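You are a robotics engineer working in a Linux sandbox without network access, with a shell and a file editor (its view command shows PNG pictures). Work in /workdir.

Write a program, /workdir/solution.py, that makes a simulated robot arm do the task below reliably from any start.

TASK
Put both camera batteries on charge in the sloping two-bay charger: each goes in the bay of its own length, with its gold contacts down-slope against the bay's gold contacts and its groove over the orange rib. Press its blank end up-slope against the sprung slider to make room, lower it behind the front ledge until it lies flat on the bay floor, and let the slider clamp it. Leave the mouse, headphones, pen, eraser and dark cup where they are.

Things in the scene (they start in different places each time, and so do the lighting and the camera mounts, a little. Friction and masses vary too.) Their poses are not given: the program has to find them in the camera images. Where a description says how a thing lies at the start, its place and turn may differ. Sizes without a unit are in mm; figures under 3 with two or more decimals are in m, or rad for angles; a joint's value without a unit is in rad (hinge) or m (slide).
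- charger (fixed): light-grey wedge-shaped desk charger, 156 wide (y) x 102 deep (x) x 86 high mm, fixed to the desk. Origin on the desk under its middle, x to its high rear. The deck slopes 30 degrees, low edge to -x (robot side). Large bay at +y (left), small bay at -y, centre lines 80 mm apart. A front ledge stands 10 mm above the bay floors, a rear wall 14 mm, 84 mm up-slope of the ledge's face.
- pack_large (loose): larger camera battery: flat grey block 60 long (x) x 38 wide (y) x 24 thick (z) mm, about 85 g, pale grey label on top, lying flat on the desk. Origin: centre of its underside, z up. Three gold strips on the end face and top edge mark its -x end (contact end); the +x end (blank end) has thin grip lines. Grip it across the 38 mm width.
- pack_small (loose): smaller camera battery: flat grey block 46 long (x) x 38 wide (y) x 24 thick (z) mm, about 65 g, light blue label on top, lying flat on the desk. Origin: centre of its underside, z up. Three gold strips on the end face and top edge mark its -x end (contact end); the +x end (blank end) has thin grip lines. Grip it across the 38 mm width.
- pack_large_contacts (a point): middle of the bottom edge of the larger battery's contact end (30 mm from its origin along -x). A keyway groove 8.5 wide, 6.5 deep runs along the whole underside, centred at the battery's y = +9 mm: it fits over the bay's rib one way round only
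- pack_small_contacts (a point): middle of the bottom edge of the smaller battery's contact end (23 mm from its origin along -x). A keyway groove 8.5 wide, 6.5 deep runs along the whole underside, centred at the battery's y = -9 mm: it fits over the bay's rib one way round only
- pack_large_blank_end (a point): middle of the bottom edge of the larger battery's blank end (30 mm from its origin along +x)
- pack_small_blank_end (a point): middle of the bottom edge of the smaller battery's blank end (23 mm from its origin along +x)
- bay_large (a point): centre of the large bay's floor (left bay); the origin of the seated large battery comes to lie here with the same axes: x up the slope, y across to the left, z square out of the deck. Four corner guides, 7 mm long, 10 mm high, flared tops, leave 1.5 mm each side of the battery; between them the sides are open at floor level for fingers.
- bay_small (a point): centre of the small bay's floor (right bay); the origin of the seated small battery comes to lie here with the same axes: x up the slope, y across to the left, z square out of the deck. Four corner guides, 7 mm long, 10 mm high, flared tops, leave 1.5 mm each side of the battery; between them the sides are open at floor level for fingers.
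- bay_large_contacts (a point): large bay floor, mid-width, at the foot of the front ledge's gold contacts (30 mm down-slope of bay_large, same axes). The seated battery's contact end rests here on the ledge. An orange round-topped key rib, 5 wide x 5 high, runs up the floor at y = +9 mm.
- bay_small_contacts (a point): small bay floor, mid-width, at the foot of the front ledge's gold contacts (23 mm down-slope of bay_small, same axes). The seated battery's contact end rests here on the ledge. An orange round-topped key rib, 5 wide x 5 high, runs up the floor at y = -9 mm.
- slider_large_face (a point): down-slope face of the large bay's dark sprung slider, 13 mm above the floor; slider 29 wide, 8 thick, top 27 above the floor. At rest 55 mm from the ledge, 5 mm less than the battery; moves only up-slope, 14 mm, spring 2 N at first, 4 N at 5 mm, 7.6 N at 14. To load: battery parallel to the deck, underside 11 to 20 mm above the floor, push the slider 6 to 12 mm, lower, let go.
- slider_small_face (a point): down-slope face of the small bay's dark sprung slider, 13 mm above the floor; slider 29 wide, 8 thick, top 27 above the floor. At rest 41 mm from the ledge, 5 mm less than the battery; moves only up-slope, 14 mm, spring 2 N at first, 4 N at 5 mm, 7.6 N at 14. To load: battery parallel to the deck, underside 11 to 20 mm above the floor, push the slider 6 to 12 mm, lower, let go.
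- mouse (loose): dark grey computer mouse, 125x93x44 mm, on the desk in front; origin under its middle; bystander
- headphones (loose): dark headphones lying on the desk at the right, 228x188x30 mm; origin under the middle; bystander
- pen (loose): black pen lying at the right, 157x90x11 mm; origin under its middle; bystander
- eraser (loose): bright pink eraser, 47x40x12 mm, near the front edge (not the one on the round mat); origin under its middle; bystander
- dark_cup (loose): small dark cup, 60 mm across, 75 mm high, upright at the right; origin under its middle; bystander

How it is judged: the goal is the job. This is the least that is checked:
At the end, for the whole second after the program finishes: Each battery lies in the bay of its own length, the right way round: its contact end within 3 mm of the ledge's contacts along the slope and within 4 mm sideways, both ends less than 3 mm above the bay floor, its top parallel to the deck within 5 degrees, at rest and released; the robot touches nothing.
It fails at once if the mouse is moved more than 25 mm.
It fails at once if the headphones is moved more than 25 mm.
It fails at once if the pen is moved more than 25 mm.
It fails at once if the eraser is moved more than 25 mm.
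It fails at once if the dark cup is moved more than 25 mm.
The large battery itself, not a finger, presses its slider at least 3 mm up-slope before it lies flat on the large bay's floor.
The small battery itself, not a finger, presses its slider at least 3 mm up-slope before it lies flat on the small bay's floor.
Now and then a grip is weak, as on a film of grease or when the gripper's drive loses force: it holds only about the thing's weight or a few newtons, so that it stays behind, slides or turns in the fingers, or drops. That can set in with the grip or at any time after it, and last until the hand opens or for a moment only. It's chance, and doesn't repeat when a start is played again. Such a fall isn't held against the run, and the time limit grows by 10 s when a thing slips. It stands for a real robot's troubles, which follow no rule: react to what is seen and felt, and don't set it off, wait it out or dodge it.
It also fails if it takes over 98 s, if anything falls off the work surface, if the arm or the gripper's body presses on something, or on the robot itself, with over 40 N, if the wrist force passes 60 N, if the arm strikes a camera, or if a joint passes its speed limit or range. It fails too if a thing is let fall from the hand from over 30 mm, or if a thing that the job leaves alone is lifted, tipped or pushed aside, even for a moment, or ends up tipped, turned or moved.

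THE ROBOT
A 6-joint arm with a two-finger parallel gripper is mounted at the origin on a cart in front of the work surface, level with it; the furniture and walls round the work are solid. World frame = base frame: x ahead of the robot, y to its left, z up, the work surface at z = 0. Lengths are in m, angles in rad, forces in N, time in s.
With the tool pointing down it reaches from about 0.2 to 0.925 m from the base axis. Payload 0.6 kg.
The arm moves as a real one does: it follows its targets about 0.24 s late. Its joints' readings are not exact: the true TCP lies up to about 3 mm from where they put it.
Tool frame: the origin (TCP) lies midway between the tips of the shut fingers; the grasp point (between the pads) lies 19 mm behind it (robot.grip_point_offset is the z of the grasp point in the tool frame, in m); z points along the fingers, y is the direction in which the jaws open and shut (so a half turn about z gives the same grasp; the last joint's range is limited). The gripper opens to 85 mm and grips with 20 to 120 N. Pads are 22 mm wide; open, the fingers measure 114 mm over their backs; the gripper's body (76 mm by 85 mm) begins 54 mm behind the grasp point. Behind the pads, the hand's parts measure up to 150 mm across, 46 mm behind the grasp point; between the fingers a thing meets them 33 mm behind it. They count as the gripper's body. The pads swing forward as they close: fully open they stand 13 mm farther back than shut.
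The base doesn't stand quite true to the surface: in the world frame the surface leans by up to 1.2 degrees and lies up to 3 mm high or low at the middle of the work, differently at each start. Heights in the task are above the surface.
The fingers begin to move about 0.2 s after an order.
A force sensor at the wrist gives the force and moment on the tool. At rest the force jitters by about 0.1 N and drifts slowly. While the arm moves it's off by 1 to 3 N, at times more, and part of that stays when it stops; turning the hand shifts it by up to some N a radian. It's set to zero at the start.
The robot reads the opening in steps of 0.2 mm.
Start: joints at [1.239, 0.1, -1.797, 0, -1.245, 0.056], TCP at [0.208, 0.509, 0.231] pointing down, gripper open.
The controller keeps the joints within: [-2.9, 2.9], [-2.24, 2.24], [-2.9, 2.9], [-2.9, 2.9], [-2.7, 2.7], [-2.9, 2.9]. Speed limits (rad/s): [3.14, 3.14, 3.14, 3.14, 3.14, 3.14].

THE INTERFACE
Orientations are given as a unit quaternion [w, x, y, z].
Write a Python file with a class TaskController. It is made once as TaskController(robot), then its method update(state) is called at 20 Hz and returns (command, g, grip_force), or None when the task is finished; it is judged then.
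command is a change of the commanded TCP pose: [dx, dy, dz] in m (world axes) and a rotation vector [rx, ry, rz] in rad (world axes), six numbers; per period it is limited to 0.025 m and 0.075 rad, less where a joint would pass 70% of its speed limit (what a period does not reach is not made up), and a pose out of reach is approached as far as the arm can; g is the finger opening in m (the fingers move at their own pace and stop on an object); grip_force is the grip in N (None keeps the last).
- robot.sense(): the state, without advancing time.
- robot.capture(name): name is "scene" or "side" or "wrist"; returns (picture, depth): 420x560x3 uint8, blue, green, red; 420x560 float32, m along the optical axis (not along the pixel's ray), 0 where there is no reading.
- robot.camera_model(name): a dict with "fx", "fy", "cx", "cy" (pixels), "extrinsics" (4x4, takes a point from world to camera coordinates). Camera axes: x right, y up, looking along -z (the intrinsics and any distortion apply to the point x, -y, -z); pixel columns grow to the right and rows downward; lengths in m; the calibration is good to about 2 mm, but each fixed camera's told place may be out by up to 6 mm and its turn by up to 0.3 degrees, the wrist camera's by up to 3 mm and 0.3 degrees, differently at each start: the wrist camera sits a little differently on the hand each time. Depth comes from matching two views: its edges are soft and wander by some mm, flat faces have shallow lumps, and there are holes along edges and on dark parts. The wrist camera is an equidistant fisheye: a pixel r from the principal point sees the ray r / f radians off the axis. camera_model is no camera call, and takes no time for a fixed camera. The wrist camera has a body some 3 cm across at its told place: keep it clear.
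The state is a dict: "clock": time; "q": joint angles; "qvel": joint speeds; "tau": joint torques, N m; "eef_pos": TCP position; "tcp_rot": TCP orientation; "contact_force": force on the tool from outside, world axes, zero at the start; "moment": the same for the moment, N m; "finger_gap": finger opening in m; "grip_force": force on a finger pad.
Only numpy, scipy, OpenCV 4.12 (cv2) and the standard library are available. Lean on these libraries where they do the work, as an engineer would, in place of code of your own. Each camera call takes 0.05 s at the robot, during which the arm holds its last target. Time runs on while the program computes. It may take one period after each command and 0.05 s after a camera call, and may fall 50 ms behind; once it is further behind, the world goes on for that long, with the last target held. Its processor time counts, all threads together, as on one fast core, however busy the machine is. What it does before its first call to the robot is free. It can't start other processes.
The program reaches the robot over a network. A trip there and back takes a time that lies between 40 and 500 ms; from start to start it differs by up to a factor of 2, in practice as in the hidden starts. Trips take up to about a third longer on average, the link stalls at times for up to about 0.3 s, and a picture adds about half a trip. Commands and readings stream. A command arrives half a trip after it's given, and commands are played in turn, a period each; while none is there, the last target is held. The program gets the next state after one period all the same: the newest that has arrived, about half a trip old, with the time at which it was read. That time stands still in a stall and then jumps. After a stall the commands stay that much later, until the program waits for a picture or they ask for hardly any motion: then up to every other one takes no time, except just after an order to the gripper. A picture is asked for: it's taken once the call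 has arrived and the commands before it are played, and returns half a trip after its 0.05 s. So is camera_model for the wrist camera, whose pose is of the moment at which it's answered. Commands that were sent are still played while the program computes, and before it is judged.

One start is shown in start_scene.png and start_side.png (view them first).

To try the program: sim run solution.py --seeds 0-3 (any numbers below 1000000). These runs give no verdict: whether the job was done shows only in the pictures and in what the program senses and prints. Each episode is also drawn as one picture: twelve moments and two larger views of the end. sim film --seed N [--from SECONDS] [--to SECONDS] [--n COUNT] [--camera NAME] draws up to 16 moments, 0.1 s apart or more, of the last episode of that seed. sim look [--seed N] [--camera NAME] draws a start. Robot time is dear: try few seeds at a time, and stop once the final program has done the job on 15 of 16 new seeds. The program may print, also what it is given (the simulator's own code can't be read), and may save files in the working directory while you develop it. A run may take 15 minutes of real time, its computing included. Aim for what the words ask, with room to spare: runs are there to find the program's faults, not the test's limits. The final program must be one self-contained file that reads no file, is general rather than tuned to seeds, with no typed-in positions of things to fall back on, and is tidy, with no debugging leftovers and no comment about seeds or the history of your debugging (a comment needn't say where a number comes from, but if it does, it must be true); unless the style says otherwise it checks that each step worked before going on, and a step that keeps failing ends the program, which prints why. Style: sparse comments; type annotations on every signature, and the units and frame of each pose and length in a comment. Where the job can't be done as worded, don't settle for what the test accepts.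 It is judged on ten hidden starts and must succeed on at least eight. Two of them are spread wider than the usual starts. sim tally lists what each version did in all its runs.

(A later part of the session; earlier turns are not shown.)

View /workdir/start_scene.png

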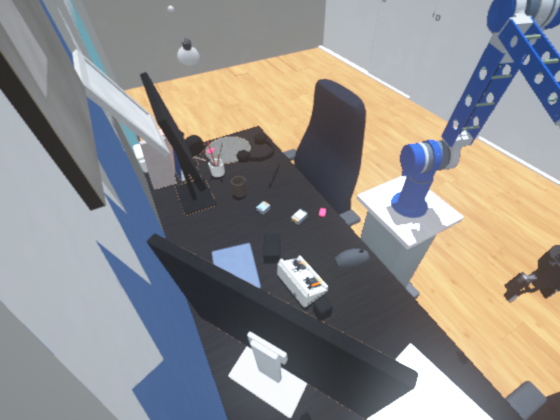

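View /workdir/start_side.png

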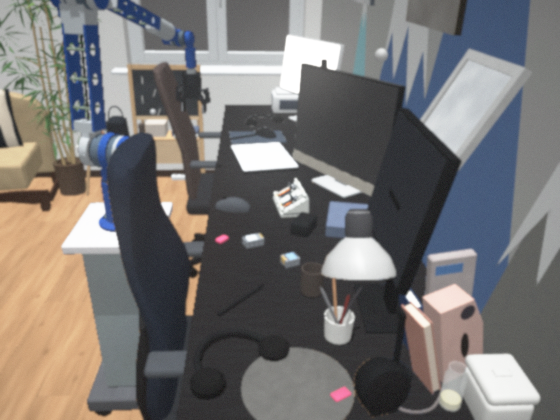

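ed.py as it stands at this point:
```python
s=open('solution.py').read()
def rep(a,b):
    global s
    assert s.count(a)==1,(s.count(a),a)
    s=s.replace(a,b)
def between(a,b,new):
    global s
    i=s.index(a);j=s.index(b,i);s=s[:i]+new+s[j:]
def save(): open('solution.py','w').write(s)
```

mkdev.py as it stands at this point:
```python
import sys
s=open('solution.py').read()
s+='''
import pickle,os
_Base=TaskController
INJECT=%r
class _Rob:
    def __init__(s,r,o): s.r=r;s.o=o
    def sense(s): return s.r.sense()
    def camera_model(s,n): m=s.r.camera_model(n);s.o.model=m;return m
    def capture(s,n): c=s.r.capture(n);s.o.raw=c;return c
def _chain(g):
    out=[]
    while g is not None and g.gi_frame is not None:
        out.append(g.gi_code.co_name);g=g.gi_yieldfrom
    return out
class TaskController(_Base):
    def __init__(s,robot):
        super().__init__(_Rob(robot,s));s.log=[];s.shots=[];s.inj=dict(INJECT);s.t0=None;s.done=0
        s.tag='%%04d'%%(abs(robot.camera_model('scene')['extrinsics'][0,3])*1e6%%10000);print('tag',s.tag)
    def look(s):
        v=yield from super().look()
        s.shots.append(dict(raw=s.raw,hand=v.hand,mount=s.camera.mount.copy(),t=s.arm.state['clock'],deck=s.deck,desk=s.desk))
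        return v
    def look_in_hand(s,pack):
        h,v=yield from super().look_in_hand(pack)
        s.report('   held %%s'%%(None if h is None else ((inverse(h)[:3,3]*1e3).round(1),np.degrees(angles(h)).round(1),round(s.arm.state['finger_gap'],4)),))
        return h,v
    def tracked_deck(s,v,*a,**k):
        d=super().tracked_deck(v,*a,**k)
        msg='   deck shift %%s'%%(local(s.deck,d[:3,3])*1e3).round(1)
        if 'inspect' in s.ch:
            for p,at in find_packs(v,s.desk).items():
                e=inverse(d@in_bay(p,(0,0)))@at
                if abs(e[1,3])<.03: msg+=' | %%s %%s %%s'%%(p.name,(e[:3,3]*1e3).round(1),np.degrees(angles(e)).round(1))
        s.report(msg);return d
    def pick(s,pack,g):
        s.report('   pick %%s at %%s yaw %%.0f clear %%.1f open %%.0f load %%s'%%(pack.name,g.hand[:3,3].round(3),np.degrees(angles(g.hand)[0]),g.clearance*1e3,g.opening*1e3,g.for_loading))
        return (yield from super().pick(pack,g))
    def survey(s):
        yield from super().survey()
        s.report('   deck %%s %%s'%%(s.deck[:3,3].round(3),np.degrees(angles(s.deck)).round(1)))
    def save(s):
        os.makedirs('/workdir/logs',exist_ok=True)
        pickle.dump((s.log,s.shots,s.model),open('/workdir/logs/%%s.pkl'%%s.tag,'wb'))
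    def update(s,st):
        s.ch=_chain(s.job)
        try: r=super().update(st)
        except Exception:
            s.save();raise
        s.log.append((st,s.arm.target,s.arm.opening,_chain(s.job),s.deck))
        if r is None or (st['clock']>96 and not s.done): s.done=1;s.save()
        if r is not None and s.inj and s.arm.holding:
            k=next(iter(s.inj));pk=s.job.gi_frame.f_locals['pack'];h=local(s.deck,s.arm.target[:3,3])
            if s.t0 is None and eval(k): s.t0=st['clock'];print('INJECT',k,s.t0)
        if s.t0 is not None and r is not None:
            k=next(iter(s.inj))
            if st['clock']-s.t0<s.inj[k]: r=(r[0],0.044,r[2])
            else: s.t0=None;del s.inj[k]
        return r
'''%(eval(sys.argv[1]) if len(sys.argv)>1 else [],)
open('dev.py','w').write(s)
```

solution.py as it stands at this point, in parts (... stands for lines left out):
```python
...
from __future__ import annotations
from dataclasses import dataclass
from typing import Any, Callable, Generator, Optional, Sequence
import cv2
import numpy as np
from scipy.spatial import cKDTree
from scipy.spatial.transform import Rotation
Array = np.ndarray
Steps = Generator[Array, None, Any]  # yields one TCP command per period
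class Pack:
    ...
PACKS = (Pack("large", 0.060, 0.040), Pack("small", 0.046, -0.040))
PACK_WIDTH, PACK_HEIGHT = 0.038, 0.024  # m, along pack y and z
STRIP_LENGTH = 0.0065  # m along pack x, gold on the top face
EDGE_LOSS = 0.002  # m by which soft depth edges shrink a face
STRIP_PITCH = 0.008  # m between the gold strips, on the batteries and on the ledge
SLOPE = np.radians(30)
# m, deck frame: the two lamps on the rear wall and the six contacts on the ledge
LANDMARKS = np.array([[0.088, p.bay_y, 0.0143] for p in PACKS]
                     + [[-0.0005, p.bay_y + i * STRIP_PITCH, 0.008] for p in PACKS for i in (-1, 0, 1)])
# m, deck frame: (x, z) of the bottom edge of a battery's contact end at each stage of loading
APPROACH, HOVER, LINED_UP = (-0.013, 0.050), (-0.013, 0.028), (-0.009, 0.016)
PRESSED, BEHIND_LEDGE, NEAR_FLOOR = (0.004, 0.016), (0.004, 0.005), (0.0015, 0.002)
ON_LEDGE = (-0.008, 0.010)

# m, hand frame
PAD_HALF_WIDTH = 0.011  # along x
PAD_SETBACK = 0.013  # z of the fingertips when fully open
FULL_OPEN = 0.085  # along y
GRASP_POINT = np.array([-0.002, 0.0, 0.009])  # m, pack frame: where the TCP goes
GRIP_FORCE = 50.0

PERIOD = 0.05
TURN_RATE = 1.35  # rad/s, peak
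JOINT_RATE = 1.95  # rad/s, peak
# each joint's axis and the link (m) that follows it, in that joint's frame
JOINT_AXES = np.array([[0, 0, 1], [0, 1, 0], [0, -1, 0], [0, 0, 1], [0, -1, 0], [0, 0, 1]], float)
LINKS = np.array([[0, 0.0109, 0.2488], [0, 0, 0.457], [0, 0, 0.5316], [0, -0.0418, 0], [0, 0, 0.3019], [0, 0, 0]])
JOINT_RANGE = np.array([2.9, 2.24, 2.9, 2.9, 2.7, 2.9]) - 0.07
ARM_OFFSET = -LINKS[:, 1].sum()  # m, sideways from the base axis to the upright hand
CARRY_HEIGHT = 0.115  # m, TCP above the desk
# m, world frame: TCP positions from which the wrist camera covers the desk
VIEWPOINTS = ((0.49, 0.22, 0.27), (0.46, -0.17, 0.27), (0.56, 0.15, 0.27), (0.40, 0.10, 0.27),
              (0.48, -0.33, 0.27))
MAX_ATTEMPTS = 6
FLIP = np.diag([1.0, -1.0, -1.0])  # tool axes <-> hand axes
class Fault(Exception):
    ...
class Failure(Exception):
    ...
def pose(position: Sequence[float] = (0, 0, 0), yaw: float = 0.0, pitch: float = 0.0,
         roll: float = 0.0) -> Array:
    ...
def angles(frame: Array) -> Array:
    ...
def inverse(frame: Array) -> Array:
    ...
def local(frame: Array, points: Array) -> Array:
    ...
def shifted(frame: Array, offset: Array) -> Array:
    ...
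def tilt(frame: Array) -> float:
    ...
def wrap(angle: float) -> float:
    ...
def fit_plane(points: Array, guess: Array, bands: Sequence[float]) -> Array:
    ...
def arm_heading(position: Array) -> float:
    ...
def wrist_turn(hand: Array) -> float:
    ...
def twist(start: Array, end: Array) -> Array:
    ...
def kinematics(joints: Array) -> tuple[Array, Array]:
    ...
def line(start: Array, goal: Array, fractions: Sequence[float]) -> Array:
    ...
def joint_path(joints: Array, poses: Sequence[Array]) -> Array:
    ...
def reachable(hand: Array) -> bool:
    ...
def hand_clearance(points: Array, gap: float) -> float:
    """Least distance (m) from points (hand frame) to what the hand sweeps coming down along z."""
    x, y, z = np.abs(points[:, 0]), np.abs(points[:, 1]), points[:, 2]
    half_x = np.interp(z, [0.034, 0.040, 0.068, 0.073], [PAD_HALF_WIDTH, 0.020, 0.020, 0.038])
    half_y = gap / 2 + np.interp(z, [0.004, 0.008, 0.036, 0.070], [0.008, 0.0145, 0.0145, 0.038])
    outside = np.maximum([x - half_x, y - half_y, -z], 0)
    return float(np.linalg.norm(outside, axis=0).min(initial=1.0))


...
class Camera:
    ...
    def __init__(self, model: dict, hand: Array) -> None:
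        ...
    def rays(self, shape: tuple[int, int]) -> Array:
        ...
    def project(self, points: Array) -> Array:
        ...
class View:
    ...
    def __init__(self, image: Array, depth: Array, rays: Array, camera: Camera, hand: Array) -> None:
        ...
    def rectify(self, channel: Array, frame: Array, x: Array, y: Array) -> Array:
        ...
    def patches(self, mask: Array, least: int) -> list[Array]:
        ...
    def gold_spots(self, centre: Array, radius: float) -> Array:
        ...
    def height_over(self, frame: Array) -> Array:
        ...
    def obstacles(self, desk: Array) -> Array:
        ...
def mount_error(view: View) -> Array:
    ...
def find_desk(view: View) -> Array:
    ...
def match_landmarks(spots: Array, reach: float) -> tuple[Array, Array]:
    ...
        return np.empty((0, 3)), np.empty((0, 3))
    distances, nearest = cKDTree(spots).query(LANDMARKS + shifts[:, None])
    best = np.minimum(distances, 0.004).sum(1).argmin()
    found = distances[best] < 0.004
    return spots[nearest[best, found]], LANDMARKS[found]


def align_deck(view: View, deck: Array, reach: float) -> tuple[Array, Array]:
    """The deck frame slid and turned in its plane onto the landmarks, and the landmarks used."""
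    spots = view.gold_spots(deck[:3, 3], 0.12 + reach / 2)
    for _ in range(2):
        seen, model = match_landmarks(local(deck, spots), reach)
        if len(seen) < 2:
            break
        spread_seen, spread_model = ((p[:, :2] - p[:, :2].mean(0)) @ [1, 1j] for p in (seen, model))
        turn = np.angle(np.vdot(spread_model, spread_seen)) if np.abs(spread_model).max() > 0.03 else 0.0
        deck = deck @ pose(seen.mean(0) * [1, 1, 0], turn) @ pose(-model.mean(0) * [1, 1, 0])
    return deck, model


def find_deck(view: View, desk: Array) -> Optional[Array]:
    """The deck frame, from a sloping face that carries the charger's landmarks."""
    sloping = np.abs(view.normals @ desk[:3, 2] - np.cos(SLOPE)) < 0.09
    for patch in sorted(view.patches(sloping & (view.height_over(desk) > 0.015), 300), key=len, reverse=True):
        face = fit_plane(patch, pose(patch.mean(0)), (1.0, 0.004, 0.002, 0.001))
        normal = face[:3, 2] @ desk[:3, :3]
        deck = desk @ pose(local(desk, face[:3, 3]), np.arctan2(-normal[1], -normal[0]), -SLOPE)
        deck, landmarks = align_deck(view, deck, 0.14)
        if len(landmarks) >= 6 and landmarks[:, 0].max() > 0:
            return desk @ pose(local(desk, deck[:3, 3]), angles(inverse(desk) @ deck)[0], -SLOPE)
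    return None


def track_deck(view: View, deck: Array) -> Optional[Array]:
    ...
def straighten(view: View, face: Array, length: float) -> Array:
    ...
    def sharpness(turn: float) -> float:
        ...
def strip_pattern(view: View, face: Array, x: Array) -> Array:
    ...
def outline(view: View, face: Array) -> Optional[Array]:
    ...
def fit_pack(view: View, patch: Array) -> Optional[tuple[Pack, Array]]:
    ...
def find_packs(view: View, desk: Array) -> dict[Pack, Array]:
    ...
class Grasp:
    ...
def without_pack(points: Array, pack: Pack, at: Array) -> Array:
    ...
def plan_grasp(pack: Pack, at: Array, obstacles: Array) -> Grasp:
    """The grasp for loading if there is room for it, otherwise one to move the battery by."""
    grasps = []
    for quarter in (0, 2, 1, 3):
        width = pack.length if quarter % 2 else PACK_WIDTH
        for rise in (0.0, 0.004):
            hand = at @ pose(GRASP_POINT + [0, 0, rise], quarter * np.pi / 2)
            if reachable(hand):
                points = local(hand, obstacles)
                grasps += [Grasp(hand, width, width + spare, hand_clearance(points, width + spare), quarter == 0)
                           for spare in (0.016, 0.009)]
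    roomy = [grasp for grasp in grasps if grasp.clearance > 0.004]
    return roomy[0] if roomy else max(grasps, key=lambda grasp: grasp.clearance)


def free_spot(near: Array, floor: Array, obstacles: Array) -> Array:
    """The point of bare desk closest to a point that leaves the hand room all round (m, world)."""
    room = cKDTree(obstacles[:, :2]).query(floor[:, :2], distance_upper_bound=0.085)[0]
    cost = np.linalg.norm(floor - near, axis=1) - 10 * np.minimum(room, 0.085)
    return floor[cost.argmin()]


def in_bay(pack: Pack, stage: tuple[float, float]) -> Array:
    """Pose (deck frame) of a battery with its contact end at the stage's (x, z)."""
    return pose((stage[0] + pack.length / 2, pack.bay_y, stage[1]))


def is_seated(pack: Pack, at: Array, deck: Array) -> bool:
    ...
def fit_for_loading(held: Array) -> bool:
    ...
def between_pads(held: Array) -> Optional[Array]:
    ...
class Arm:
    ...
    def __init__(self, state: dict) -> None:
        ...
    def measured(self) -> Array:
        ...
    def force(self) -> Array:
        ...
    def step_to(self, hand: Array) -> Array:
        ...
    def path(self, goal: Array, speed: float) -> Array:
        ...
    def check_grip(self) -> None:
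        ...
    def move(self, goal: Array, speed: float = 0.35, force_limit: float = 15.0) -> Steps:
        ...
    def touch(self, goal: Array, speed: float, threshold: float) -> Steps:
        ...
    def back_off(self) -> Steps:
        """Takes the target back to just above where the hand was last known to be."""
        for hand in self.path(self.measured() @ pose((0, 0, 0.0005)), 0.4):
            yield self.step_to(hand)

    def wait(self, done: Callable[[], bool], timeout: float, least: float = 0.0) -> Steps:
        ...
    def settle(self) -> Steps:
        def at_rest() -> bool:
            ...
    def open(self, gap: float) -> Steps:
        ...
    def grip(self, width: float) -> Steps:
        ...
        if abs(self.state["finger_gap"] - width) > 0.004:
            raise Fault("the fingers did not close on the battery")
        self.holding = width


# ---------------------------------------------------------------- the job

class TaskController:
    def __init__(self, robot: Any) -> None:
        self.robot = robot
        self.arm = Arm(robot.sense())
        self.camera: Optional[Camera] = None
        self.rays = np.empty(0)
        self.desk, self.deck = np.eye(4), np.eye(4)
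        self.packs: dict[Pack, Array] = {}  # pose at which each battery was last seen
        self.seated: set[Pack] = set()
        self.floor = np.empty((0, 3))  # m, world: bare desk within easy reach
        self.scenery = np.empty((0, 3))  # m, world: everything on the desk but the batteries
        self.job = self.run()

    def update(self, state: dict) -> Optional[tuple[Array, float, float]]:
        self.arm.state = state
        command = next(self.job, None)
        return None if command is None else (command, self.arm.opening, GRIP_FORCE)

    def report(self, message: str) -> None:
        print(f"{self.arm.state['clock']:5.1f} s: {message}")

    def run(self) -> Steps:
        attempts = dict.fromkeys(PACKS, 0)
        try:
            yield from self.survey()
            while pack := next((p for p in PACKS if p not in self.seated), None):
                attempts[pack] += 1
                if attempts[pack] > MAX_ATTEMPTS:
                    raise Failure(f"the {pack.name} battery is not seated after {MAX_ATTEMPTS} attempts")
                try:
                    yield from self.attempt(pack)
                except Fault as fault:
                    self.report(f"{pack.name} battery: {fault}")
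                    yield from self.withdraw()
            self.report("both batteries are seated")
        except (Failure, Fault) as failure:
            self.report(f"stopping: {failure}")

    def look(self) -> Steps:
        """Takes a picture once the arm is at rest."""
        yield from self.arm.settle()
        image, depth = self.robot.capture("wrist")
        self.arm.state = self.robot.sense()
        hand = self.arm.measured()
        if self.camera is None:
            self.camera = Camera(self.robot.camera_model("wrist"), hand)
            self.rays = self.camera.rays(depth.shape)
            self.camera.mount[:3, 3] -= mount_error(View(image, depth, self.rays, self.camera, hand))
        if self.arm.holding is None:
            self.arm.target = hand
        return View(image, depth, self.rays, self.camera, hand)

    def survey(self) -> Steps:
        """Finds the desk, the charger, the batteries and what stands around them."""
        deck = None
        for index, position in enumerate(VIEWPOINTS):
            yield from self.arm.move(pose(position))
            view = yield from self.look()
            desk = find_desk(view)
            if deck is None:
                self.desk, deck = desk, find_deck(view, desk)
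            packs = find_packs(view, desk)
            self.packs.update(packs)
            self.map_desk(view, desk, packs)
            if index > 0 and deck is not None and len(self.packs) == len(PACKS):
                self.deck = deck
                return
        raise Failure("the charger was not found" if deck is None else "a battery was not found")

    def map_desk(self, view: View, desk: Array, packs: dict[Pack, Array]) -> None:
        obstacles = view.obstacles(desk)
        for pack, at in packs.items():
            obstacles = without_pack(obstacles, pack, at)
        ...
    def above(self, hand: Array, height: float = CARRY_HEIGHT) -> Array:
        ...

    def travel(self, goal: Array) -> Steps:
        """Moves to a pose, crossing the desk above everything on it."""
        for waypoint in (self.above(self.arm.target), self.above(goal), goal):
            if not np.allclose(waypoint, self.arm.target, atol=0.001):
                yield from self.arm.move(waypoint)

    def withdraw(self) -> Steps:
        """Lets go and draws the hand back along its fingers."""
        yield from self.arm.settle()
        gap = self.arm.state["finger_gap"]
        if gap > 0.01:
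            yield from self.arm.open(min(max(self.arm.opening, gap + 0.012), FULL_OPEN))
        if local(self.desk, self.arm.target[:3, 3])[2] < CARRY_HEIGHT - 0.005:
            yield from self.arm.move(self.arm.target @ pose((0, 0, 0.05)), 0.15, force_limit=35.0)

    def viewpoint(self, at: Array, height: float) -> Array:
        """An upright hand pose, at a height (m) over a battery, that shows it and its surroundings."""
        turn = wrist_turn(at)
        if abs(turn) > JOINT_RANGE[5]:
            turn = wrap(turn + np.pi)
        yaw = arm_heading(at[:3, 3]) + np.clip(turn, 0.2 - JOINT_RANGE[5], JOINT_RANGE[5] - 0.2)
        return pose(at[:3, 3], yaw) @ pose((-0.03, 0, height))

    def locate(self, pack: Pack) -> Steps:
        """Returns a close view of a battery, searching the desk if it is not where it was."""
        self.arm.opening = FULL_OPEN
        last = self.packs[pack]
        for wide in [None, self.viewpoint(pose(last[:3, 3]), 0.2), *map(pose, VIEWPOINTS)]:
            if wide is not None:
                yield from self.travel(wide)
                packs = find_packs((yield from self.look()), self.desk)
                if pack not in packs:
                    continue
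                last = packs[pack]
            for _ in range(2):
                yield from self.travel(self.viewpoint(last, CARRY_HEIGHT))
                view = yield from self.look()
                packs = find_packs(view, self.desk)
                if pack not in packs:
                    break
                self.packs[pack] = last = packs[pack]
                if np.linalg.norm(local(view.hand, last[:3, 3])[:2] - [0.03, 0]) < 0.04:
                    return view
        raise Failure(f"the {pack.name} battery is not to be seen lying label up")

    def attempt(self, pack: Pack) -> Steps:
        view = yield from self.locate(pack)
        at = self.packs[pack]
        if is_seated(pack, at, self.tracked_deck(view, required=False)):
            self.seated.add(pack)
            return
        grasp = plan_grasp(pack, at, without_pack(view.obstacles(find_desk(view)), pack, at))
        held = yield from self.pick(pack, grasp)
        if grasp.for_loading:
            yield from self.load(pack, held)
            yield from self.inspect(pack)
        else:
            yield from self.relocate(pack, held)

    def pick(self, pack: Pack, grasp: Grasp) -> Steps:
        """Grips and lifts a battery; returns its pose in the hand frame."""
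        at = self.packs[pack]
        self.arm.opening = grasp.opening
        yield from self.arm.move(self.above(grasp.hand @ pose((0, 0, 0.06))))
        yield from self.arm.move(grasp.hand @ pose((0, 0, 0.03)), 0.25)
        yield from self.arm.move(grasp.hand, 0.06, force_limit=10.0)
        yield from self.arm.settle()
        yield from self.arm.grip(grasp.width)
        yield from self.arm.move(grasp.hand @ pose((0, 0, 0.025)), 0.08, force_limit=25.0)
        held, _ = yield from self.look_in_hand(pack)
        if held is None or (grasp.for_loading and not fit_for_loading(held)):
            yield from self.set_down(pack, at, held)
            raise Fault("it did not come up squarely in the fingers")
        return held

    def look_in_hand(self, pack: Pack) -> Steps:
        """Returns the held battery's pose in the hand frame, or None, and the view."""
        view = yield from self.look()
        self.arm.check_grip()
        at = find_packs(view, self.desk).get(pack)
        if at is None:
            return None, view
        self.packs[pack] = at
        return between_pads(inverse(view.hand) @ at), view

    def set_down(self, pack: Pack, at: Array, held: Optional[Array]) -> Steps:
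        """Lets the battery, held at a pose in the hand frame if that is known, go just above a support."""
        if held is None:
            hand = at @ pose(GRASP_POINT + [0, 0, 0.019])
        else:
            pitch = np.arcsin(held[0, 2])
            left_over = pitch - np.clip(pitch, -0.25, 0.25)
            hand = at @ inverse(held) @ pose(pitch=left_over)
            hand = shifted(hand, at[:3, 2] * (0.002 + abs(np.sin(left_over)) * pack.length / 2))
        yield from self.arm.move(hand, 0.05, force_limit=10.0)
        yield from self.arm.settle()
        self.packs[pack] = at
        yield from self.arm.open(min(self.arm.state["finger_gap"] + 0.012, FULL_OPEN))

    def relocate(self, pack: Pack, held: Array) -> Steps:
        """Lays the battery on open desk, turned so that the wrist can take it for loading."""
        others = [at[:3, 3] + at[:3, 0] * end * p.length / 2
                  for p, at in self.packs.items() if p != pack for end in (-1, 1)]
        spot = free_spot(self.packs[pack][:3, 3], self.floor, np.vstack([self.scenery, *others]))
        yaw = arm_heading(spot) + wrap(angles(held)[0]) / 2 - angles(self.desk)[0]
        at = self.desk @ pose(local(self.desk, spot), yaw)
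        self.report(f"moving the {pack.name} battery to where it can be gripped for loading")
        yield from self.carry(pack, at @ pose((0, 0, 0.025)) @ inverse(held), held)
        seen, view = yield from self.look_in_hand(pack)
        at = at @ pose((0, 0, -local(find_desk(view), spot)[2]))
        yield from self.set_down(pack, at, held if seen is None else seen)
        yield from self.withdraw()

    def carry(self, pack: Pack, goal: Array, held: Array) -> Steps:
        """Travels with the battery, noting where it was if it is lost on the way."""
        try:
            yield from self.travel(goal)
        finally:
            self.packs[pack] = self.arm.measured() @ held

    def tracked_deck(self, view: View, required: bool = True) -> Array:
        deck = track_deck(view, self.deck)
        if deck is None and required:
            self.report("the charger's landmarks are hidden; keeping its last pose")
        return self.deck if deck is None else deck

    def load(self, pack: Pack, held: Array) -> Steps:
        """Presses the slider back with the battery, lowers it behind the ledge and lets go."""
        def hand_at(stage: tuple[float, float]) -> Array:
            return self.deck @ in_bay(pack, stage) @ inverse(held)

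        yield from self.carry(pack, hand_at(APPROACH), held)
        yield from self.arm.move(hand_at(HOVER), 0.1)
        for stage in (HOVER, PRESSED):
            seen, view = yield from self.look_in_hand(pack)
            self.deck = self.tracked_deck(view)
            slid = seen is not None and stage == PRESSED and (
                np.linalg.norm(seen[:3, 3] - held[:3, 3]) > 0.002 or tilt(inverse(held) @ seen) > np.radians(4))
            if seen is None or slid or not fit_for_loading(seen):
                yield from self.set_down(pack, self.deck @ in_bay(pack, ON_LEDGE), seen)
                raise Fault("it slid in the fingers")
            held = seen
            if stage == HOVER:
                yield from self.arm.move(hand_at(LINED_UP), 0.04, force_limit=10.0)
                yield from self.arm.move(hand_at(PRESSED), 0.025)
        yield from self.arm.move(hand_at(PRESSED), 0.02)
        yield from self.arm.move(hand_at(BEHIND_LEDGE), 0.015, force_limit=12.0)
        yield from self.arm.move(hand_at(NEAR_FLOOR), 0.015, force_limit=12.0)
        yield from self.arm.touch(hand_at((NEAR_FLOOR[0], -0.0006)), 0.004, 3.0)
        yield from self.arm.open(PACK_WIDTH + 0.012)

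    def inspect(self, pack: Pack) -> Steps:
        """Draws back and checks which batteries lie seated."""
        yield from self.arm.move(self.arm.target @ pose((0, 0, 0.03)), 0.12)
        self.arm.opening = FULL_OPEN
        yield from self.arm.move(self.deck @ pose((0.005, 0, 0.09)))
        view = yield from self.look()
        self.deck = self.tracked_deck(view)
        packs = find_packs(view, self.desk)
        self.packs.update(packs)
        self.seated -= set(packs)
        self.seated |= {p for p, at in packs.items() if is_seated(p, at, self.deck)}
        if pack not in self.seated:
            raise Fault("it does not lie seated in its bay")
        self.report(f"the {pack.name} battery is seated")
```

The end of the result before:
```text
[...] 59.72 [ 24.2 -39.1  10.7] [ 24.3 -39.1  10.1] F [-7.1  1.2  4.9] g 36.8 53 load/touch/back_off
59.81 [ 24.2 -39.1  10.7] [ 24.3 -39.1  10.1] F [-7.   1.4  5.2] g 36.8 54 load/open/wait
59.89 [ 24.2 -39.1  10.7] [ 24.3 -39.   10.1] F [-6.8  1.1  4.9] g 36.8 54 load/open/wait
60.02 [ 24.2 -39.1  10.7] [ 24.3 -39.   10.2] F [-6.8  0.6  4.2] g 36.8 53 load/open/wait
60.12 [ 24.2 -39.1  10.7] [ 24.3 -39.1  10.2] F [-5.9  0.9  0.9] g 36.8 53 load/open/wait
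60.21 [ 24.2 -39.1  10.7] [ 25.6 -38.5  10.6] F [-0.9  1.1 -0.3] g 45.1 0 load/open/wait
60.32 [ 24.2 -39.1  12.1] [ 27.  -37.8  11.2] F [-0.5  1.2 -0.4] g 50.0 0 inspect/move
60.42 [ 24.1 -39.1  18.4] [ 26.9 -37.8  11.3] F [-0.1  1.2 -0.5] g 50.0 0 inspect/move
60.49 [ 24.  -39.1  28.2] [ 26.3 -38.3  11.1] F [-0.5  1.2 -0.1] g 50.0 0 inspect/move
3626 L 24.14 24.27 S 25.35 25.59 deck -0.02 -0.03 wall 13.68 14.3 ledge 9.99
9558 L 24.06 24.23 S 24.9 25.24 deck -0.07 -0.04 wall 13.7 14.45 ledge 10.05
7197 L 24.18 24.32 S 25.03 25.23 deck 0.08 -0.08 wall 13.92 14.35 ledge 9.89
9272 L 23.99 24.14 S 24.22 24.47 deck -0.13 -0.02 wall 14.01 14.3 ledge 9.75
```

```bash
cd /workdir; python3 - <<'E'
from ed import *
between("def align_deck","def find_deck",'''def align_deck(view: View, deck: Array, reach: float) -> tuple[Array, Array]:
    """The deck frame fitted to the landmarks within a reach (m), and the landmarks used."""
    spots = view.gold_spots(deck[:3, 3], 0.12 + reach / 2)
    for _ in range(2):
        seen, model = match_landmarks(local(deck, spots), reach)
        if len(seen) < 2:
            break
        yaw = roll = 0.0
        if np.ptp(model[:, 1]) > 0.06:
            spread_seen, spread_model = ((p[:, :2] - p[:, :2].mean(0)) @ [1, 1j] for p in (seen, model))
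            yaw = np.angle(np.vdot(spread_model, spread_seen))
            roll = np.polyfit(model[:, 1], seen[:, 2] - model[:, 2], 1)[0]
        middle = model.mean(0)
        deck = deck @ pose((*seen.mean(0)[:2], middle[2] + roll * middle[1]), yaw, 0, roll) @ pose(-middle)
    return deck, model


''')
rep("np.linalg.norm(outside, axis=0).min(initial=1.0))","np.sort(np.r_[np.linalg.norm(outside, axis=0), np.ones(3)])[2])")
rep('"""Least distance (m) from points (hand frame) to what the hand sweeps coming down along z."""','"""Distance (m) from points (hand frame), two strays aside, to what the hand sweeps coming down."""')
rep("""    roomy = [grasp for grasp in grasps if grasp.clearance > 0.004]
    return roomy[0] if roomy else max(grasps, key=lambda grasp: grasp.clearance)
""","""    if not grasps:
        raise Failure(f"the {pack.name} battery is out of reach")
    return max(grasps, key=lambda grasp: min(grasp.clearance, 0.005) + 0.002 * grasp.for_loading)
""")
rep("GRIP_FORCE = 50.0","GRIP_FORCE = 45.0")
rep("2.7, 2.9]) - 0.07","2.7, 2.9]) - 0.04")
rep("TURN_RATE = 1.35","TURN_RATE = 1.45")
rep("JOINT_RATE = 1.95","JOINT_RATE = 2.0")
rep("self.measured() @ pose((0, 0, 0.0005))","self.measured() @ pose((0, 0, 0.0002))")
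between("class TaskController","    def update",'''class TaskController:
    def __init__(self, robot: Any) -> None:
        self.robot = robot
        self.arm = Arm(robot.sense())
        self.camera: Optional[Camera] = None
        self.rays = np.empty(0)
        self.desk, self.deck = np.eye(4), np.eye(4)
        self.packs: dict[Pack, Array] = {}  # pose at which each battery was last seen
        self.seated: set[Pack] = set()
        self.held: Optional[Array] = None  # pose of the gripped battery in the hand frame, if known
        self.support: Optional[Array] = None  # pose at which it can be put down; None: where it is
        self.job = self.run()

''')
between("    def run","    def look(",'''    def run(self) -> Steps:
        attempts = dict.fromkeys(PACKS, 0)
        unfinished = None
        try:
            yield from self.survey()
            while pack := next((p for p in PACKS if p not in self.seated), None):
                attempts[pack] += 1
                try:
                    if unfinished:
                        yield from self.let_go(unfinished)
                    unfinished = None
                    if attempts[pack] <= MAX_ATTEMPTS:
                        yield from self.attempt(pack)
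                except Fault as fault:
                    self.report(f"{pack.name} battery: {fault}")
                    unfinished = pack
                if attempts[pack] > MAX_ATTEMPTS:
                    raise Failure(f"the {pack.name} battery is not seated after {MAX_ATTEMPTS} attempts")
            self.report("both batteries are seated")
        except (Failure, Fault) as failure:
            self.report(f"stopping: {failure}")

''')
between("    def survey","    def above",'''    def survey(self) -> Steps:
        """Finds the desk, the charger and the batteries."""
        deck = None
        for position in VIEWPOINTS:
            yield from self.arm.move(pose(position))
            view = yield from self.look()
            desk = find_desk(view)
            if deck is None:
                self.desk, deck = desk, find_deck(view, desk)
            self.packs.update(find_packs(view, desk))
            if deck is not None and len(self.packs) == len(PACKS):
                self.deck = deck
                return
        raise Failure("the charger was not found" if deck is None else "a battery was not found")

''')
between("    def withdraw","    def viewpoint","")
between("    def attempt","    def inspect",'''    def attempt(self, pack: Pack) -> Steps:
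        view = yield from self.locate(pack)
        at = self.packs[pack]
        deck = track_deck(view, self.deck)
        if deck is not None and is_seated(pack, at, deck):
            self.seated.add(pack)
            return
        desk = find_desk(view)
        obstacles = without_pack(view.obstacles(desk), pack, at)
        grasp = plan_grasp(pack, at, obstacles)
        yield from self.pick(pack, grasp)
        if grasp.for_loading:
            yield from self.load(pack)
            yield from self.inspect(pack)
        else:
            yield from self.relocate(pack, free_spot(view, desk, at[:3, 3], obstacles))

    def pick(self, pack: Pack, grasp: Grasp) -> Steps:
        """Grips a battery, lifts it and checks how it sits in the fingers."""
        self.support = self.packs[pack]
        self.held = inverse(grasp.hand) @ self.support
        self.arm.opening = grasp.opening
        yield from self.arm.move(self.above(grasp.hand @ pose((0, 0, 0.06))))
        yield from self.arm.move(grasp.hand @ pose((0, 0, 0.025)), 0.25)
        yield from self.arm.move(grasp.hand, 0.08 if grasp.clearance > 0.003 else 0.015, force_limit=8.0)
        yield from self.arm.settle()
        yield from self.arm.grip(grasp.width)
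        yield from self.arm.move(grasp.hand @ pose((0, 0, 0.025)), 0.08, force_limit=25.0)
        yield from self.look_in_hand(pack)
        if grasp.for_loading and not fit_for_loading(self.held):
            raise Fault("it did not come up squarely in the fingers")

    def look_in_hand(self, pack: Pack) -> Steps:
        """Measures the battery's pose in the hand; returns the view."""
        view = yield from self.look()
        self.arm.check_grip()
        at = find_packs(view, self.desk).get(pack)
        self.held = None if at is None else between_pads(inverse(view.hand) @ at)
        if self.held is None:
            raise Fault("it is not seen between the pads")
        self.packs[pack] = at
        return view

    def carry(self, pack: Pack, to: Array) -> Steps:
        """Takes the battery to a pose, noting where it was if it is lost on the way."""
        try:
            yield from self.travel(to @ inverse(self.held))
        finally:
            self.packs[pack] = self.arm.measured() @ self.held

    def let_go(self, pack: Pack) -> Steps:
        """Puts down the battery if it is still held, opens the fingers and draws back along them."""
        if self.arm.holding is not None and self.support is not None:
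            hand = release_pose(pack, self.support, self.held)
            if np.linalg.norm(local(hand, self.arm.target[:3, 3])) > 0.05:
                yield from self.travel(hand @ pose((0, 0, 0.025)))
            yield from self.arm.move(hand, 0.05, force_limit=10.0)
            self.packs[pack] = self.support
        yield from self.arm.settle()
        gap = self.arm.state["finger_gap"]
        if self.arm.opening == 0 and gap > 0.01:
            yield from self.arm.open(min(gap + 0.012, FULL_OPEN))
        self.arm.holding = None
        if local(self.desk, self.arm.target[:3, 3])[2] < CARRY_HEIGHT - 0.01:
            yield from self.arm.move(self.arm.target @ pose((0, 0, 0.05)), 0.2, force_limit=35.0)

    def relocate(self, pack: Pack, spot: Array) -> Steps:
        """Lays the battery on a spot of desk (a pose), turned so that it can be gripped for loading."""
        self.report(f"moving the {pack.name} battery to where it can be gripped for loading")
        yaw = arm_heading(spot[:3, 3]) - abs(angles(self.held)[0]) / 2
        at = spot @ pose(yaw=yaw - angles(spot)[0])
        yield from self.carry(pack, at @ pose((0, 0, 0.02)))
        self.support = at
        yield from self.look_in_hand(pack)
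        yield from self.let_go(pack)

    def load(self, pack: Pack) -> Steps:
        """Presses the slider back with the battery, lowers it behind the ledge and lets go."""
        def hand_at(stage: tuple[float, float]) -> Array:
            return self.deck @ in_bay(pack, stage) @ inverse(self.held)

        yield from self.carry(pack, self.deck @ in_bay(pack, APPROACH))
        self.support = self.deck @ in_bay(pack, ON_LEDGE)
        yield from self.arm.move(hand_at(HOVER), 0.1)
        yield from self.look_at_bay(pack)
        yield from self.arm.move(hand_at(LINED_UP), 0.04, force_limit=10.0)
        yield from self.arm.move(hand_at(PRESSED), 0.025)
        before = self.held
        yield from self.look_at_bay(pack)
        slip = inverse(before) @ self.held
        if np.linalg.norm(slip[:3, 3]) > 0.002 or tilt(slip) > np.radians(4):
            raise Fault("it slid in the fingers against the slider")
        yield from self.arm.move(hand_at(PRESSED), 0.02)
        self.support = None
        yield from self.arm.move(hand_at(BEHIND_LEDGE), 0.015, force_limit=8.0)
        yield from self.arm.move(hand_at(NEAR_FLOOR), 0.015, force_limit=8.0)
        yield from self.arm.touch(hand_at(ON_FLOOR), 0.004, 3.0)
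        yield from self.arm.open(PACK_WIDTH + 0.012)

    def look_at_bay(self, pack: Pack) -> Steps:
        """Measures battery and charger in one picture, so that the camera's and the arm's errors cancel."""
        view = yield from self.look_in_hand(pack)
        deck = track_deck(view, self.deck)
        if deck is None:
            raise Fault("the charger's landmarks are not seen")
        self.deck, self.support = deck, deck @ in_bay(pack, ON_LEDGE)
        if not fit_for_loading(self.held):
            raise Fault("it has slid or turned in the fingers")

''')
rep("""        self.deck = self.tracked_deck(view)
        packs =""","""        deck = track_deck(view, self.deck)
        self.deck = self.deck if deck is None else deck
        packs =""")
rep("ON_LEDGE = (-0.008, 0.010)","ON_FLOOR, ON_LEDGE = (0.0015, -0.0006), (-0.008, 0.010)")
between("def free_spot","def in_bay",'''def free_spot(view: View, desk: Array, near: Array, obstacles: Array) -> Array:
    """A frame on bare desk, close to a point (m, world), where the hand has room all round."""
    floor = view.points[::8, ::8][(view.valid & (np.abs(view.height_over(desk)) < 0.003))[::8, ::8]]
    room = np.minimum(cKDTree(obstacles[:, :2]).query(floor[:, :2], distance_upper_bound=0.08)[0], 0.08)
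    brink = view.points[view.valid & (view.height_over(desk) < -0.02)]
    if len(brink):
        room = np.minimum(room, cKDTree(brink[:, :2]).query(floor[:, :2], distance_upper_bound=0.08)[0])
    spot = floor[np.argmin(np.linalg.norm(floor - near, axis=1) - 3 * room)]
    return desk @ pose(local(desk, spot) * [1, 1, 0])


def release_pose(pack: Pack, support: Array, held: Optional[Array]) -> Array:
    """Hand pose that brings a battery, held at a pose (hand frame) if known, just above a resting pose."""
    if held is None:
        return support @ pose(GRASP_POINT + [0, 0, 0.017])
    pitch = np.arcsin(held[0, 2])
    left_over = pitch - np.clip(pitch, -0.25, 0.25)
    hand = support @ inverse(held) @ pose(pitch=left_over)
    return shifted(hand, support[:3, 2] * (0.002 + abs(np.sin(left_over)) * pack.length / 2))


''')
rep("[:2] - [0.03, 0]) < 0.04:","- [0.03, 0, -CARRY_HEIGHT]) < 0.04:")
s2=open('mkdev.py').read()
i=s2.index("    def look_in_hand");j=s2.index("    def pick")
s2=s2[:i]+'''    def look_in_hand(s,pack):
        v=yield from super().look_in_hand(pack);h=s.held
        s.report('   held %%s pitch %%.1f'%%((inverse(h)[:3,3]*1e3).round(1),np.degrees(angles(h))[1]))
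        return v
    def inspect(s,pack):
        try: yield from super().inspect(pack)
        finally:
            msg='  '
            for p,at in s.packs.items():
                e=inverse(s.deck@in_bay(p,(0,0)))@at
                if abs(e[1,3])<.03: msg+=' | %%s %%s %%s'%%(p.name,(e[:3,3]*1e3).round(1),np.degrees(angles(e)).round(1))
            s.report(msg)
'''+s2[j:]
s2=s2.replace("        if r is None or (st","        if s.arm.holding and st['grip_force']<25 and st['clock']>getattr(s,'wk',0)+2: s.wk=st['clock'];s.report('   WEAK %%.1f %%s'%%(st['grip_force'],s.ch[2:4]))\n        if r is None or (st")
open('mkdev.py','w').write(s2)
save()
E
python3 mkdev.py; sim run dev.py --seeds 5-10
```

```text
seed 5: ran (61.92 s, 1.47 s of it while the program computed)
  peaks (forces smoothed over 0.04 s; joint_speed as a share of its limit): {'wrist_N': 9.64, 'joint_speed': 0.59}
  printed:
    tag 7134
      5.8 s:    deck [0.607 0.164 0.029] [ -6.8 -29.7   1.5]
      8.0 s:    pick large at [ 0.523 -0.205  0.005] yaw 19 clear 11.2 open 54 load True
     12.4 s:    held [-2.5  0.   9. ] pitch -0.0
     16.3 s:    held [-1.2  0.   9. ] pitch 0.1
     18.9 s:    held [-1.  0.  9.] pitch 0.2
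     25.1 s: the large battery is seated
     25.1 s:    | large [0.1 0.8 0.4] [-0.1 -0.1  0. ]
     28.5 s:    pick small at [ 0.521 -0.287  0.004] yaw 40 clear 65.9 open 54 load True
     32.1 s:    WEAK 20.7 ['pick', 'pick']
     32.8 s:    held [-2.5  0.   9. ] pitch 0.1
     34.1 s:    WEAK 16.2 ['load', 'carry']
     36.1 s:    WEAK 16.2 ['load', 'look_at_bay']
     36.9 s:    held [-1.1  0.   9. ] pitch 0.1
     38.1 s:    WEAK 16.2 ['load', 'move']
     39.6 s:    held [0.9 0.  9.9] pitch 2.4
     39.6 s: small battery: it slid in the fingers against the slider
     60.5 s: stopping: the small battery is not to be seen lying label up
seed 6: ran (47.38 s, 0.99 s of it while the program computed)
  peaks (forces smoothed over 0.04 s; joint_speed as a share of its limit): {'wrist_N': 10.47, 'joint_speed': 0.59}
  printed:
    tag 6347
      5.6 s:    deck [0.524 0.18  0.029] [ -3.5 -28.9   0.6]
      7.9 s:    pick large at [ 0.604 -0.175  0.009] yaw -19 clear 9.3 open 54 load True
     12.4 s:    held [-2.1  0.   9. ] pitch -0.0
     16.4 s:    held [-2.2  0.   8.9] pitch 0.1
     19.1 s:    held [-2.1  0.   9. ] pitch 0.2
     25.1 s: the large battery is seated
     25.1 s:    | large [0.1 1.  0.4] [-0.6 -0.2 -0.2]
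     28.6 s:    pick small at [ 0.523 -0.249  0.01 ] yaw 56 clear 123.1 open 54 load True
     33.0 s:    held [-1.   0.   9.3] pitch 0.1
     37.1 s:    held [-1.1  0.   9.3] pitch 0.1
     39.6 s:    held [-1.   0.   9.3] pitch 0.3
     45.9 s: the small battery is seated
     45.9 s:    | large [-0.3  0.9  0.4] [-0.6 -0.  -0.2] | small [-0.4  0.8  0.7] [ 0.5 -0.5 -0.1]
     45.9 s: both batteries are seated
seed 7: ran (55.07 s, 1.19 s of it while the program computed)
  peaks (forces smoothed over 0.04 s; joint_speed as a share of its limit): {'wrist_N': 11.37, 'joint_speed': 0.61}
  printed:
    tag 0426
      5.5 s:    deck [0.524 0.274 0.033] [ -8.2 -30.1   1.4]
      8.4 s:    pick large at [ 0.488 -0.294  0.006] yaw 104 clear 52.2 open 54 load True
     12.0 s: large battery: the hand met something on its way
     12.9 s:    WEAK 19.0 ['settle', 'wait']
     15.5 s:    pick large at [ 0.489 -0.294  0.006] yaw 105 clear 52.1 open 54 load True
     19.7 s:    held [-1.9  0.   9.1] pitch 0.0
     24.4 s:    held [-1.7  0.   9.1] pitch 0.1
     27.0 s:    held [-1.7  0.   9.1] pitch 0.1
     32.9 s: the large battery is seated
     32.9 s:    | large [-0.1  0.1  0.5] [-0.2 -0.2  0. ]
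     36.4 s:    pick small at [0.489 0.048 0.011] yaw 95 clear 32.4 open 54 load True
     40.8 s:    held [-1.7  0.   9.1] pitch 0.1
     45.2 s:    held [-1.6  0.   9.1] pitch 0.1
     47.6 s:    held [-1.7  0.   9.1] pitch 0.1
     53.5 s: the small battery is seated
     53.5 s:    | small [-0.4  1.   0.3] [ 0.6 -0.7  0. ] | large [-0.5 -0.   0.7] [-0.2 -0.2  0.4]
     53.5 s: both batteries are seated
seed 8: ran (50.05 s, 1.08 s of it while the program computed)
  peaks (forces smoothed over 0.04 s; joint_speed as a share of its limit): {'wrist_N': 17.89, 'joint_speed': 0.61}
  printed:
    tag 3150
      5.8 s:    deck [0.407 0.268 0.026] [  8.1 -29.4   0.2]
      8.8 s:    pick large at [0.518 0.003 0.007] yaw -92 clear 47.8 open 54 load True
     13.4 s:    held [-2.8  0.   9.1] pitch -0.0
     17.5 s:    held [-2.6  0.   9.1] pitch -0.1
     20.2 s:    held [-2.6  0.   9.1] pitch 0.0
     26.3 s: the large battery is seated
     26.3 s:    | large [-0.   0.1  0.6] [-0.  -0.   0.1]
     30.3 s:    pick small at [ 0.406 -0.315  0.009] yaw 83 clear 48.8 open 54 load True
     34.7 s:    held [-2.2  0.   9.4] pitch -0.2
     39.5 s:    held [-0.9  0.   9.4] pitch -0.2
     42.3 s:    held [-0.9  0.   9.4] pitch -0.1
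     48.5 s: the small battery is seated
     48.5 s:    | large [-0.3 -0.1  0.5] [-0.1  0.  -0. ] | small [-0.3  0.6  0.3] [ 0.4 -0.5  0.5]
     48.5 s: both batteries are seated
seed 9: ran (48.38 s, 1.01 s of it while the program computed)
  peaks (forces smoothed over 0.04 s; joint_speed as a share of its limit): {'wrist_N': 12.26, 'joint_speed': 0.6}
  printed:
    tag 8797
      5.5 s:    deck [0.578 0.195 0.023] [  8.2 -29.3  -0. ]
      8.3 s:    pick large at [ 0.516 -0.013  0.007] yaw 94 clear 37.8 open 54 load True
     12.8 s:    held [-1.2  0.   9.8] pitch 0.1
     17.0 s:    held [-1.2  0.   9.8] pitch 0.1
     19.7 s:    held [-0.9  0.   9.8] pitch 0.2
     25.8 s: the large battery is seated
     25.8 s:    | large [0.  0.4 0.3] [-0.4 -0.1 -0.2]
     29.4 s:    pick small at [ 0.491 -0.312  0.01 ] yaw 67 clear 38.1 open 54 load True
     33.7 s:    held [-1.   0.   9.8] pitch 0.1
     38.0 s:    held [-0.9  0.   9.8] pitch 0.1
     40.6 s:    held [-0.9  0.   9.8] pitch 0.2
     46.8 s: the small battery is seated
     46.8 s:    | large [-0.   0.4  0.5] [-0.6 -0.2  0. ] | small [0.1 0.5 0.4] [ 0.7 -0.1 -0.2]
     46.8 s: both batteries are seated
seed 10: ran (48.48 s, 1.03 s of it while the program computed)
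  peaks (forces smoothed over 0.04 s; joint_speed as a share of its limit): {'wrist_N': 9.75, 'joint_speed': 0.41}
  printed:
    tag 8841
      5.9 s:    deck [0.547 0.175 0.03 ] [-10.2 -28.9   0.8]
      9.2 s:    pick large at [ 0.555 -0.288  0.008] yaw -126 clear 82.8 open 54 load True
     13.7 s:    held [-2.9  0.   9.3] pitch -0.1
     17.8 s:    held [-2.6  0.   9.2] pitch -0.1
     20.5 s:    held [-2.7  0.   9.2] pitch -0.0
     26.9 s: the large battery is seated
     26.9 s:    | large [0.2 0.3 0.5] [-0.1 -0.2  0.2]
     30.0 s:    pick small at [ 0.419 -0.17   0.011] yaw -51 clear 45.3 open 54 load True
     34.6 s:    held [-2.   0.   9.4] pitch 0.2
     34.6 s:    WEAK 8.0 ['load', 'carry']
     38.3 s:    held [-1.7  0.  13.9] pitch 2.1
     40.7 s:    held [-1.7  0.  13.9] pitch 2.4
     46.9 s: the small battery is seated
     46.9 s:    | small [-0.1  1.   0.4] [ 0.2 -0.1  0.3] | large [-0.   0.4  0.5] [-0.1 -0.3  0.3]
     46.9 s: both batteries are seated
seed 5 drawn, picture: /workdir/pics/film_20_5.png
seed 6 drawn, picture: /workdir/pics/film_20_6.png
seed 7 drawn, picture: /workdir/pics/film_20_7.png
seed 8 drawn, picture: /workdir/pics/film_20_8.png
seed 9 drawn, picture: /workdir/pics/film_20_9.png
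seed 10 drawn, picture: /workdir/pics/film_20_10.png
6 run
```

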